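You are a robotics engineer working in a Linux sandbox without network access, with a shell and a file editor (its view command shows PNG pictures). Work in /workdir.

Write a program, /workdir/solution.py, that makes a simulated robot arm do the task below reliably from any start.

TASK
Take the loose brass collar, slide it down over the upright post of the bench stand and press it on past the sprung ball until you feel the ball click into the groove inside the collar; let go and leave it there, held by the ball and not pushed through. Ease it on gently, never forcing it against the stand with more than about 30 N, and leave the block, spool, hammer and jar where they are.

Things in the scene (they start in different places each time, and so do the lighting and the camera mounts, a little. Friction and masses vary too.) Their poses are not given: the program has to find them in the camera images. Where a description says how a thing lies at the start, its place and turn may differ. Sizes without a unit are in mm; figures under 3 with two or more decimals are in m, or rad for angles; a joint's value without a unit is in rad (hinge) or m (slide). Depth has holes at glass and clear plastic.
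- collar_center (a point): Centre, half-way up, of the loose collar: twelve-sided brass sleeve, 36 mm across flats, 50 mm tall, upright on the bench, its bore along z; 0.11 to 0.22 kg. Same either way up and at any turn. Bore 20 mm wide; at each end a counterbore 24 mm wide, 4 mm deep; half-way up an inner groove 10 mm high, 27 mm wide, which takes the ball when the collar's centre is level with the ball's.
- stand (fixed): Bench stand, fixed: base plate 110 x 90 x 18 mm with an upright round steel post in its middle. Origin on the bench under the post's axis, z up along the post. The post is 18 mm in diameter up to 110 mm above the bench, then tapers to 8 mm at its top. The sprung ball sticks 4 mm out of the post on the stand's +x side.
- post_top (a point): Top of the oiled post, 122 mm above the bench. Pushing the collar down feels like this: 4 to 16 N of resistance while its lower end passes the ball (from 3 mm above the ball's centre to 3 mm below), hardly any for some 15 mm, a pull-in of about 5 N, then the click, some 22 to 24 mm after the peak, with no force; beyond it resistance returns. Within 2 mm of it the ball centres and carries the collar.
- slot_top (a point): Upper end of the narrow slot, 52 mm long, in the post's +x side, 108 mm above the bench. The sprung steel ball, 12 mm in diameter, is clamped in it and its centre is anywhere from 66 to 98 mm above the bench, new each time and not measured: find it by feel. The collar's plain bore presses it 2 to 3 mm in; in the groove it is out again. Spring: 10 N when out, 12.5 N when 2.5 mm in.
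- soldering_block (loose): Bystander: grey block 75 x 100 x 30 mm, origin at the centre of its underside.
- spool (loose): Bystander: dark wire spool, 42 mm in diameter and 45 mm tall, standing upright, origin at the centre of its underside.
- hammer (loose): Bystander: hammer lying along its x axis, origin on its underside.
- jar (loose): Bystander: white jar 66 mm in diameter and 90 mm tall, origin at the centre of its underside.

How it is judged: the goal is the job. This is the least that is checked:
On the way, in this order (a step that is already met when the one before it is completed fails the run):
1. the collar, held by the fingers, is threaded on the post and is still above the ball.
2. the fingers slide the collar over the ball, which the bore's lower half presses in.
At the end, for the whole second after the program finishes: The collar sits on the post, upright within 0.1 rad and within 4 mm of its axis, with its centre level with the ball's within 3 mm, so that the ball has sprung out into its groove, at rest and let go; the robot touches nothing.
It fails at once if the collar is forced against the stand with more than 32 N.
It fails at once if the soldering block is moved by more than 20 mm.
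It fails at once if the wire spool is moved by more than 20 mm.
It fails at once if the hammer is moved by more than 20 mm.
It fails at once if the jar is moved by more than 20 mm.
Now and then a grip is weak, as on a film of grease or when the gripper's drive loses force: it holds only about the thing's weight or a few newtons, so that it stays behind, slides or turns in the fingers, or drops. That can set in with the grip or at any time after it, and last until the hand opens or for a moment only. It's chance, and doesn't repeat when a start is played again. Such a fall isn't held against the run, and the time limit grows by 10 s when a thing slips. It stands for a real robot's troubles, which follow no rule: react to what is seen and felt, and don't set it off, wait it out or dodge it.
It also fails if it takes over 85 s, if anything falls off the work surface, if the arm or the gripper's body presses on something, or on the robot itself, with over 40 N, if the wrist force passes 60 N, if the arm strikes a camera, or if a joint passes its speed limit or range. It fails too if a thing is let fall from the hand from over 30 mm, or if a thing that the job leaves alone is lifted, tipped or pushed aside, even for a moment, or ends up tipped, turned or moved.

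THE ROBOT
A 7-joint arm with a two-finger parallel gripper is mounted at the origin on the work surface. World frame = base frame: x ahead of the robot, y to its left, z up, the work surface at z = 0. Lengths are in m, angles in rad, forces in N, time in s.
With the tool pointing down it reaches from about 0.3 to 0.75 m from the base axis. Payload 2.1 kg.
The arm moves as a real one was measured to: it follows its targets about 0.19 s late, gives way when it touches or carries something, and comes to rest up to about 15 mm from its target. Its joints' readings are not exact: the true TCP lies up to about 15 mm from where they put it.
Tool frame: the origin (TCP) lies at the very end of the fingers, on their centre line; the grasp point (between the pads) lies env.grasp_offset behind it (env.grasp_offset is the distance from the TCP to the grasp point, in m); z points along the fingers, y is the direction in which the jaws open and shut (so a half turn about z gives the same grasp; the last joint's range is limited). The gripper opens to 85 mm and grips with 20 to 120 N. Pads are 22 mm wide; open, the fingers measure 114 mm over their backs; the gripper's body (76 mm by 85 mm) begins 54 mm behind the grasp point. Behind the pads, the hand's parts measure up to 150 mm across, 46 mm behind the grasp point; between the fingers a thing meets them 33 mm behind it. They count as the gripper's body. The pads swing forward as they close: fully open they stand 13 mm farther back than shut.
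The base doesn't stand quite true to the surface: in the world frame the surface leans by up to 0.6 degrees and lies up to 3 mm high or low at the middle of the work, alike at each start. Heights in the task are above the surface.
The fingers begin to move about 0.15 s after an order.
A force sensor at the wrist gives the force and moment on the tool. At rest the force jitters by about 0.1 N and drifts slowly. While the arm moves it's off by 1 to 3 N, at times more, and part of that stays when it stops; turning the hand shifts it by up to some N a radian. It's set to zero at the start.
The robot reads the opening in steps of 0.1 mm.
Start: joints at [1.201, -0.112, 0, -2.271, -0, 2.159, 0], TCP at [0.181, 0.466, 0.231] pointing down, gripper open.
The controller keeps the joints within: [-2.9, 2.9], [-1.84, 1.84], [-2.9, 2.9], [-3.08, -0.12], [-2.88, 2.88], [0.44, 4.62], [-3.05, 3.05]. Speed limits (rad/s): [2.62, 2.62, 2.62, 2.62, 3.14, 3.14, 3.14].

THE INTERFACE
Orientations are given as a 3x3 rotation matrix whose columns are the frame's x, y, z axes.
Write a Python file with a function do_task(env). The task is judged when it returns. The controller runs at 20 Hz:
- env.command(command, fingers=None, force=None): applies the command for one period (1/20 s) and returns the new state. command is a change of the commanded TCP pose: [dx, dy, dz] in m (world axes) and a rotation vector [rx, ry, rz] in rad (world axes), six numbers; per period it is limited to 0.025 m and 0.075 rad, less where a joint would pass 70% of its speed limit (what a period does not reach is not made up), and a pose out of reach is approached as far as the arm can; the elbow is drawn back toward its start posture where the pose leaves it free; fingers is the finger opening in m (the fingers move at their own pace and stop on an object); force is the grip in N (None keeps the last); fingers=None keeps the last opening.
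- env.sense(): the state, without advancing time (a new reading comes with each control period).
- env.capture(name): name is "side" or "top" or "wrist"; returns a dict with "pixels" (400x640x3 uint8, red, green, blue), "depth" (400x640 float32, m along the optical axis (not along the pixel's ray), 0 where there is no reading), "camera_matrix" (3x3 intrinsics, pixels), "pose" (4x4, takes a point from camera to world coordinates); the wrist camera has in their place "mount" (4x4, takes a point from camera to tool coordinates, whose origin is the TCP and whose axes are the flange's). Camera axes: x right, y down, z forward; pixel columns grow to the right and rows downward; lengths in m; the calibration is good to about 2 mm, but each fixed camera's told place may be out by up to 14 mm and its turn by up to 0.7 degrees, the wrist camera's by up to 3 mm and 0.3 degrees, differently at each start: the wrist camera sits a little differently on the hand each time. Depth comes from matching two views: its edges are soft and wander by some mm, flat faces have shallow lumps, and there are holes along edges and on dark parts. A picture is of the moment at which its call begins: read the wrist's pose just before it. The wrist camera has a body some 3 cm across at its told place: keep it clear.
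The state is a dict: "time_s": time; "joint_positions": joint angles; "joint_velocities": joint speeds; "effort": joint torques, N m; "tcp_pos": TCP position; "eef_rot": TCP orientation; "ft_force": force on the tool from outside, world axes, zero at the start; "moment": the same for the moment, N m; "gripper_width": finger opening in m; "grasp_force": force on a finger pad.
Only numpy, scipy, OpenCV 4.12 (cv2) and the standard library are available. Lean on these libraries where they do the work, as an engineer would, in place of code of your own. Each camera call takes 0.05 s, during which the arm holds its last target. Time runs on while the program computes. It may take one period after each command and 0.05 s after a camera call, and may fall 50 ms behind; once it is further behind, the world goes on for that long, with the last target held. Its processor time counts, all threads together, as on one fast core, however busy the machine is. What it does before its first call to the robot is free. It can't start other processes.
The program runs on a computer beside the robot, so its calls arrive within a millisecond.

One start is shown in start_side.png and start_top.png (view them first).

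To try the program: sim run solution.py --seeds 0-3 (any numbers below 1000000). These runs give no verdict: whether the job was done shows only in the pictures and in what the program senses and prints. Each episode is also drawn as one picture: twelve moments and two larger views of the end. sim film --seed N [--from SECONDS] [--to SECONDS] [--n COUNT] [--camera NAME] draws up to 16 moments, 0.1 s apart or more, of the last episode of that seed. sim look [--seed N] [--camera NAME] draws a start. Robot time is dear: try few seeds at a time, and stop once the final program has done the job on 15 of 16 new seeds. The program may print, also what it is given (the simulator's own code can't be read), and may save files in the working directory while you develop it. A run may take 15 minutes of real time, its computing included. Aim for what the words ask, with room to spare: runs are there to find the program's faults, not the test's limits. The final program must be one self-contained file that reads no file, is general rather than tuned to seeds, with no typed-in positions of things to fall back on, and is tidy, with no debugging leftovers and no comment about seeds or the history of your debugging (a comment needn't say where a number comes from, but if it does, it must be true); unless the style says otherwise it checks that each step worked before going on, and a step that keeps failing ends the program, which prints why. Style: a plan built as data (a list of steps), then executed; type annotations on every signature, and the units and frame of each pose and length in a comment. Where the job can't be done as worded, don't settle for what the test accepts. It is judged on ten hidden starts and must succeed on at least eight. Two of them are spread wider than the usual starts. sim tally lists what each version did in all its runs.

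View /workdir/start_side.png

View /workdir/start_top.png

```bash
cd /workdir; ls -la; sim --help; sim run --help; python3 -V; nproc
```

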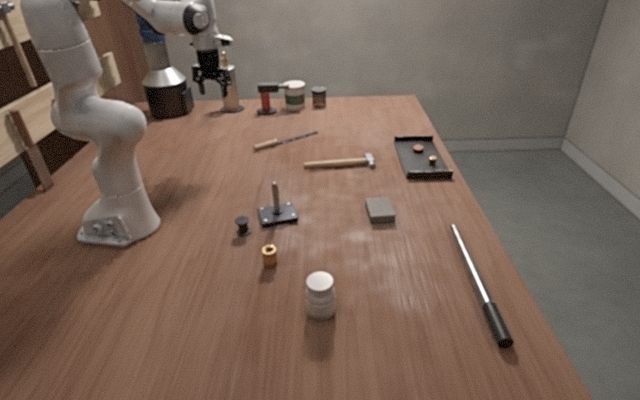

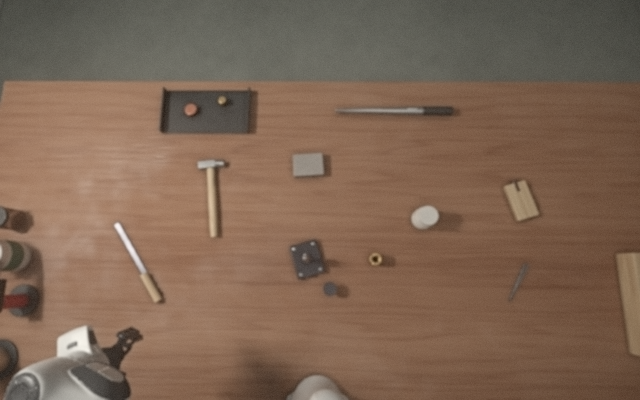

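```text
total 680
drwxr-xr-x  3 agent agent   4096 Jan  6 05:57 .
drwxr-xr-x 23 root  root    4096 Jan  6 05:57 ..
drwxr-xr-x  2 agent agent   4096 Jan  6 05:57 pics
-rw-r--r--  1 agent agent 367520 Jan  1  1970 start_side.png
-rw-r--r--  1 agent agent 312899 Jan  1  1970 start_top.png
usage: sim [-h] {run,look,film,tally} ...

positional arguments:
  {run,look,film,tally}

options:
  -h, --help            show this help message and exit
usage: sim run [-h] [--seeds SEEDS] [--film] program

positional arguments:
  program

options:
  -h, --help     show this help message and exit
  --seeds SEEDS
  --film
Python 3.13.15
4
```

```bash
cd /workdir; sim look --help; sim film --help; for s in 1 2 3 4 5 6; do sim look --seed $s --camera top; done; sim look --seed 1 --camera wrist; ls pics; python3 -c "import matplotlib; print('mpl')"; python3 -c "import PIL; print('pil')"
```

```text
usage: sim look [-h] [--seed SEED] [--camera CAMERA]

options:
  -h, --help       show this help message and exit
  --seed SEED
  --camera CAMERA
usage: sim film [-h] [--seed SEED] [--from START] [--to STOP] [--n N]
                [--camera CAMERA]

options:
  -h, --help       show this help message and exit
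  --seed SEED
  --from START
  --to STOP
  --n N
  --camera CAMERA
picture: /workdir/pics/look_1.png
picture: /workdir/pics/look_2.png
picture: /workdir/pics/look_3.png
picture: /workdir/pics/look_4.png
picture: /workdir/pics/look_5.png
picture: /workdir/pics/look_6.png
picture: /workdir/pics/look_7.png
look_1.png
look_2.png
look_3.png
look_4.png
look_5.png
look_6.png
look_7.png
pil
Traceback (most recent call last):
  File "<string>", line 1, in <module>
    import matplotlib; print('mpl')
    ^^^^^^^^^^^^^^^^^
ModuleNotFoundError: No module named 'matplotlib'
```

```bash
cd /workdir; python3 -c "
import cv2,numpy as np
ims=[cv2.imread(f'pics/look_{i}.png') for i in range(1,7)]
print(ims[0].shape)
cv2.imwrite('m.png',np.vstack([np.hstack(ims[i:i+2]) for i in (0,2,4)]))"
```

View /workdir/m.png

View /workdir/pics/look_7.png

```text
(400, 640, 3)
```

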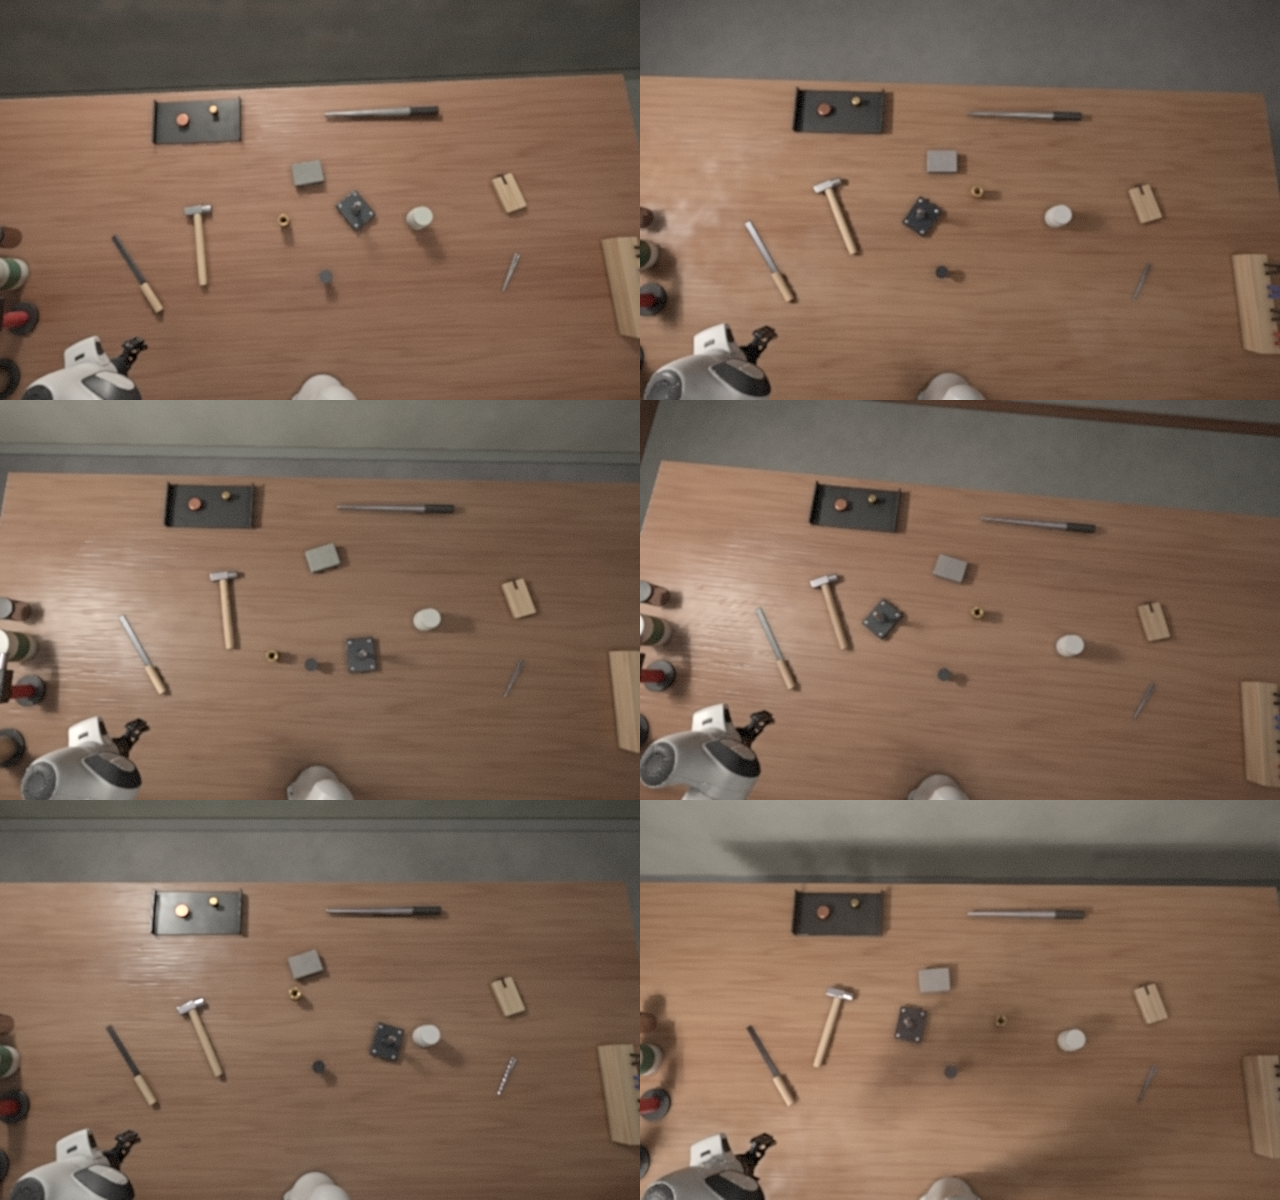

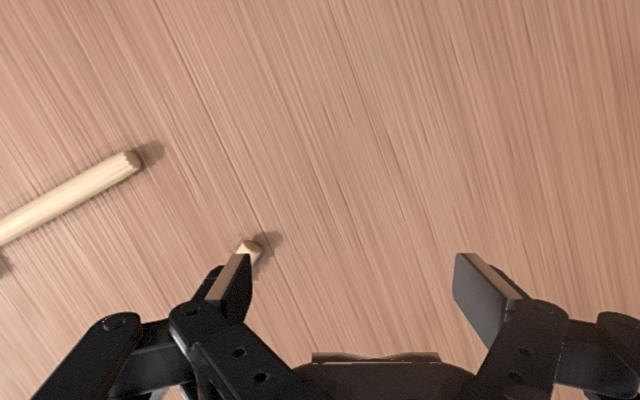

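```bash
cd /workdir; mkdir -p d; cat > cap.py <<'E'
import pickle, numpy as np, time
def do_task(env):
    s=env.sense()
    d={'s':s}
    for n in ('top','side','wrist'): d[n]=env.capture(n)
    np.set_printoptions(precision=4,suppress=True)
    print(s, env.grasp_offset, [a for a in dir(env) if a[0]!='_'])
    for n in ('top','side','wrist'): print(n,{k:v for k,v in d[n].items() if k not in('pixels','depth')})
    pickle.dump(d,open('/workdir/d/cap_%d.pkl'%(time.time_ns()),'wb'))
E
sim run cap.py --seeds 0-7 | head -90; ls d
```

```text
seed 0: ran (1.45 s)
  peaks (forces smoothed over 0.04 s; joint_speed as a share of its limit): {'wrist_N': 0.05, 'joint_speed': 0.0}
  printed:
    {'time_s': 0.0, 'joint_positions': array([ 1.201 , -0.1079,  0.    , -2.2709,  0.    ,  2.159 ,  0.    ]), 'joint_velocities': array([-0.003 , -0.0014, -0.0026, -0.0004,  0.0012,  0.0049,  0.0011]), 'effort': array([  0.0891, -27.2239,  -0.0213,  23.1847,   0.6654,   2.4706,
             0.0445]), 'tcp_pos': array([0.1805, 0.4658, 0.2294]), 'eef_rot': array([[ 0.3614,  0.9324, -0.0014],
           [ 0.9324, -0.3614, -0.0037],
           [-0.004 ,  0.    , -1.    ]]), 'ft_force': array([0., 0., 0.]), 'moment': array([-0.0023, -0.0015, -0.0035]), 'grasp_force': 0.0, 'gripper_width': 0.0854} 0.0187 ['Unreachable', 'capture', 'command', 'grasp_offset', 'sense']
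    top {'camera_matrix': array([[370.9932,   0.    , 315.9278],
           [  0.    , 370.9932, 200.9196],
           [  0.    ,   0.    ,   1.    ]]), 'pose': array([[-0.013 , -0.9814,  0.1914,  0.3868],
           [-0.9999,  0.0125, -0.0036, -0.0094],
           [ 0.0011, -0.1914, -0.9815,  1.218 ],
           [ 0.    ,  0.    ,  0.    ,  1.    ]])}
    side {'camera_matrix': array([[405.5695,   0.    , 326.8281],
           [  0.    , 405.5695, 201.2842],
           [  0.    ,   0.    ,   1.    ]]), 'pose': array([[ 0.9999, -0.0029,  0.0162,  0.5821],
           [-0.0152, -0.5336,  0.8456, -0.9731],
           [ 0.0062, -0.8457, -0.5336,  0.7005],
           [ 0.    ,  0.    ,  0.    ,  1.    ]])}
    wrist {'camera_matrix': array([[335.7464,   0.    , 322.2728],
           [  0.    , 335.7464, 197.6209],
           [  0.    ,   0.    ,   1.    ]]), 'mount': array([[-0.0008,  0.9637,  0.2668, -0.0676],
           [-1.    , -0.0012,  0.0014,  0.0133],
           [ 0.0016, -0.2668,  0.9637, -0.1423],
           [ 0.    ,  0.    ,  0.    ,  1.    ]])}
seed 1: ran (1.45 s)
  peaks (forces smoothed over 0.04 s; joint_speed as a share of its limit): {'wrist_N': 0.05, 'joint_speed': 0.0}
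  printed:
    {'time_s': 0.0, 'joint_positions': array([ 1.201 , -0.1079,  0.    , -2.2709,  0.    ,  2.159 , -0.    ]), 'joint_velocities': array([-0.0026, -0.0004,  0.0029,  0.0021,  0.0015,  0.0027,  0.0019]), 'effort': array([  0.0901, -27.2169,  -0.0179,  23.193 ,   0.6716,   2.4733,
             0.0444]), 'tcp_pos': array([0.1805, 0.4658, 0.2294]), 'eef_rot': array([[ 0.3614,  0.9324, -0.0014],
           [ 0.9324, -0.3614, -0.0037],
           [-0.004 , -0.    , -1.    ]]), 'ft_force': array([0., 0., 0.]), 'moment': array([ 0.0034, -0.0078,  0.0023]), 'grasp_force': 0.0, 'gripper_width': 0.0854} 0.0187 ['Unreachable', 'capture', 'command', 'grasp_offset', 'sense']
    top {'camera_matrix': array([[370.9932,   0.    , 315.9278],
           [  0.    , 370.9932, 200.9196],
           [  0.    ,   0.    ,   1.    ]]), 'pose': array([[-0.0416, -0.9789,  0.2002,  0.3593],
           [-0.999 ,  0.0437,  0.0059,  0.0042],
           [-0.0145, -0.1997, -0.9797,  1.2326],
           [ 0.    ,  0.    ,  0.    ,  1.    ]])}
    side {'camera_matrix': array([[405.5695,   0.    , 326.8281],
           [  0.    , 405.5695, 201.2842],
           [  0.    ,   0.    ,   1.    ]]), 'pose': array([[ 0.999 , -0.0394,  0.0189,  0.5818],
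           [-0.0374, -0.5476,  0.8359, -0.9596],
           [-0.0226, -0.8358, -0.5486,  0.7158],
           [ 0.    ,  0.    ,  0.    ,  1.    ]])}
    wrist {'camera_matrix': array([[335.7464,   0.    , 322.2728],
           [  0.    , 335.7464, 197.6209],
           [  0.    ,   0.    ,   1.    ]]), 'mount': array([[-0.0008,  0.9637,  0.2668, -0.0676],
           [-1.    , -0.0012,  0.0014,  0.0133],
           [ 0.0016, -0.2668,  0.9637, -0.1423],
           [ 0.    ,  0.    ,  0.    ,  1.    ]])}
seed 2: ran (1.45 s)
  peaks (forces smoothed over 0.04 s; joint_speed as a share of its limit): {'wrist_N': 0.05, 'joint_speed': 0.0}
  printed:
    {'time_s': 0.0, 'joint_positions': array([ 1.201 , -0.1079,  0.    , -2.2709, -0.    ,  2.159 ,  0.    ]), 'joint_velocities': array([ 0.0017,  0.0008,  0.0015, -0.0025,  0.0012,  0.0012,  0.001 ]), 'effort': array([  0.089 , -27.2233,  -0.0284,  23.1846,   0.6673,   2.4711,
             0.037 ]), 'tcp_pos': array([0.1805, 0.4658, 0.2294]), 'eef_rot': array([[ 0.3614,  0.9324, -0.0014],
           [ 0.9324, -0.3614, -0.0037],
           [-0.004 ,  0.    , -1.    ]]), 'ft_force': array([0., 0., 0.]), 'moment': array([ 0.0009,  0.0045, -0.0024]), 'grasp_force': 0.0, 'gripper_width': 0.0854} 0.0187 ['Unreachable', 'capture', 'command', 'grasp_offset', 'sense']
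    top {'camera_matrix': array([[370.9932,   0.    , 315.9278],
           [  0.    , 370.9932, 200.9196],
           [  0.    ,   0.    ,   1.    ]]), 'pose': array([[ 0.013 , -0.9799,  0.1989,  0.3777],
           [-0.9996, -0.0179, -0.0229,  0.0174],
           [ 0.026 , -0.1985, -0.9798,  1.2469],
           [ 0.    ,  0.    ,  0.    ,  1.    ]])}
    side {'camera_matrix': array([[405.5695,   0.    , 326.8281],
           [  0.    , 405.5695, 201.2842],
           [  0.    ,   0.    ,   1.    ]]), 'pose': array([[ 0.9994,  0.0012,  0.0341,  0.5802],
           [-0.0274, -0.5659,  0.824 , -0.9507],
           [ 0.0202, -0.8245, -0.5655,  0.739 ],
           [ 0.    ,  0.    ,  0.    ,  1.    ]])}
    wrist {'camera_matrix': array([[335.7464,   0.    , 322.2728],
           [  0.    , 335.7464, 197.6209],
           [  0.    ,   0.    ,   1.    ]]), 'mount': array([[-0.0008,  0.9637,  0.2668, -0.0676],
           [-1.    , -0.0012,  0.0014,  0.0133],
           [ 0.0016, -0.2668,  0.9637, -0.1423],
           [ 0.    ,  0.    ,  0.    ,  1.    ]])}
seed 3: ran (1.45 s)
  peaks (forces smoothed over 0.04 s; joint_speed as a share of its limit): {'wrist_N': 0.05, 'joint_speed': 0.0}
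  printed:
    {'time_s': 0.0, 'joint_positions': array([ 1.201 , -0.1079, -0.    , -2.2709,  0.    ,  2.159 ,  0.    ]), 'joint_velocities': array([ 0.0002,  0.0013, -0.0007, -0.0018, -0.0002, -0.0012,  0.0006]), 'effort': array([  0.0961, -27.2204,  -0.0247,  23.1782,   0.6671,   2.4752,
             0.0459]), 'tcp_pos': array([0.1805, 0.4658, 0.2294]), 'eef_rot': array([[ 0.3614,  0.9324, -0.0014],
           [ 0.9324, -0.3614, -0.0037],
           [-0.004 , -0.    , -1.    ]]), 'ft_force': array([0., 0., 0.]), 'moment': array([-0.0023, -0.0032, -0.0048]), 'grasp_force': 0.0, 'gripper_width': 0.0854} 0.0187 ['Unreachable', 'capture', 'command', 'grasp_offset', 'sense']
    top {'camera_matrix': array([[370.9932,   0.    , 315.9278],
           [  0.    , 370.9932, 200.9196],
           [  0.    ,   0.    ,   1.    ]]), 'pose': array([[ 0.0234, -0.9859,  0.1656,  0.3898],
           [-0.9997, -0.0228,  0.0057,  0.0011],
           [-0.0018, -0.1656, -0.9862,  1.2462],
           [ 0.    ,  0.    ,  0.    ,  1.    ]])}
    side {'camera_matrix': array([[405.5695,   0.    , 326.8281],
           [  0.    , 405.5695, 201.2842],
cap_1799215103154182903.pkl
cap_1799215103197939195.pkl
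cap_1799215103600757355.pkl
cap_1799215104158705794.pkl
cap_1799215107151354151.pkl
cap_1799215107183866596.pkl
cap_1799215107322054370.pkl
```

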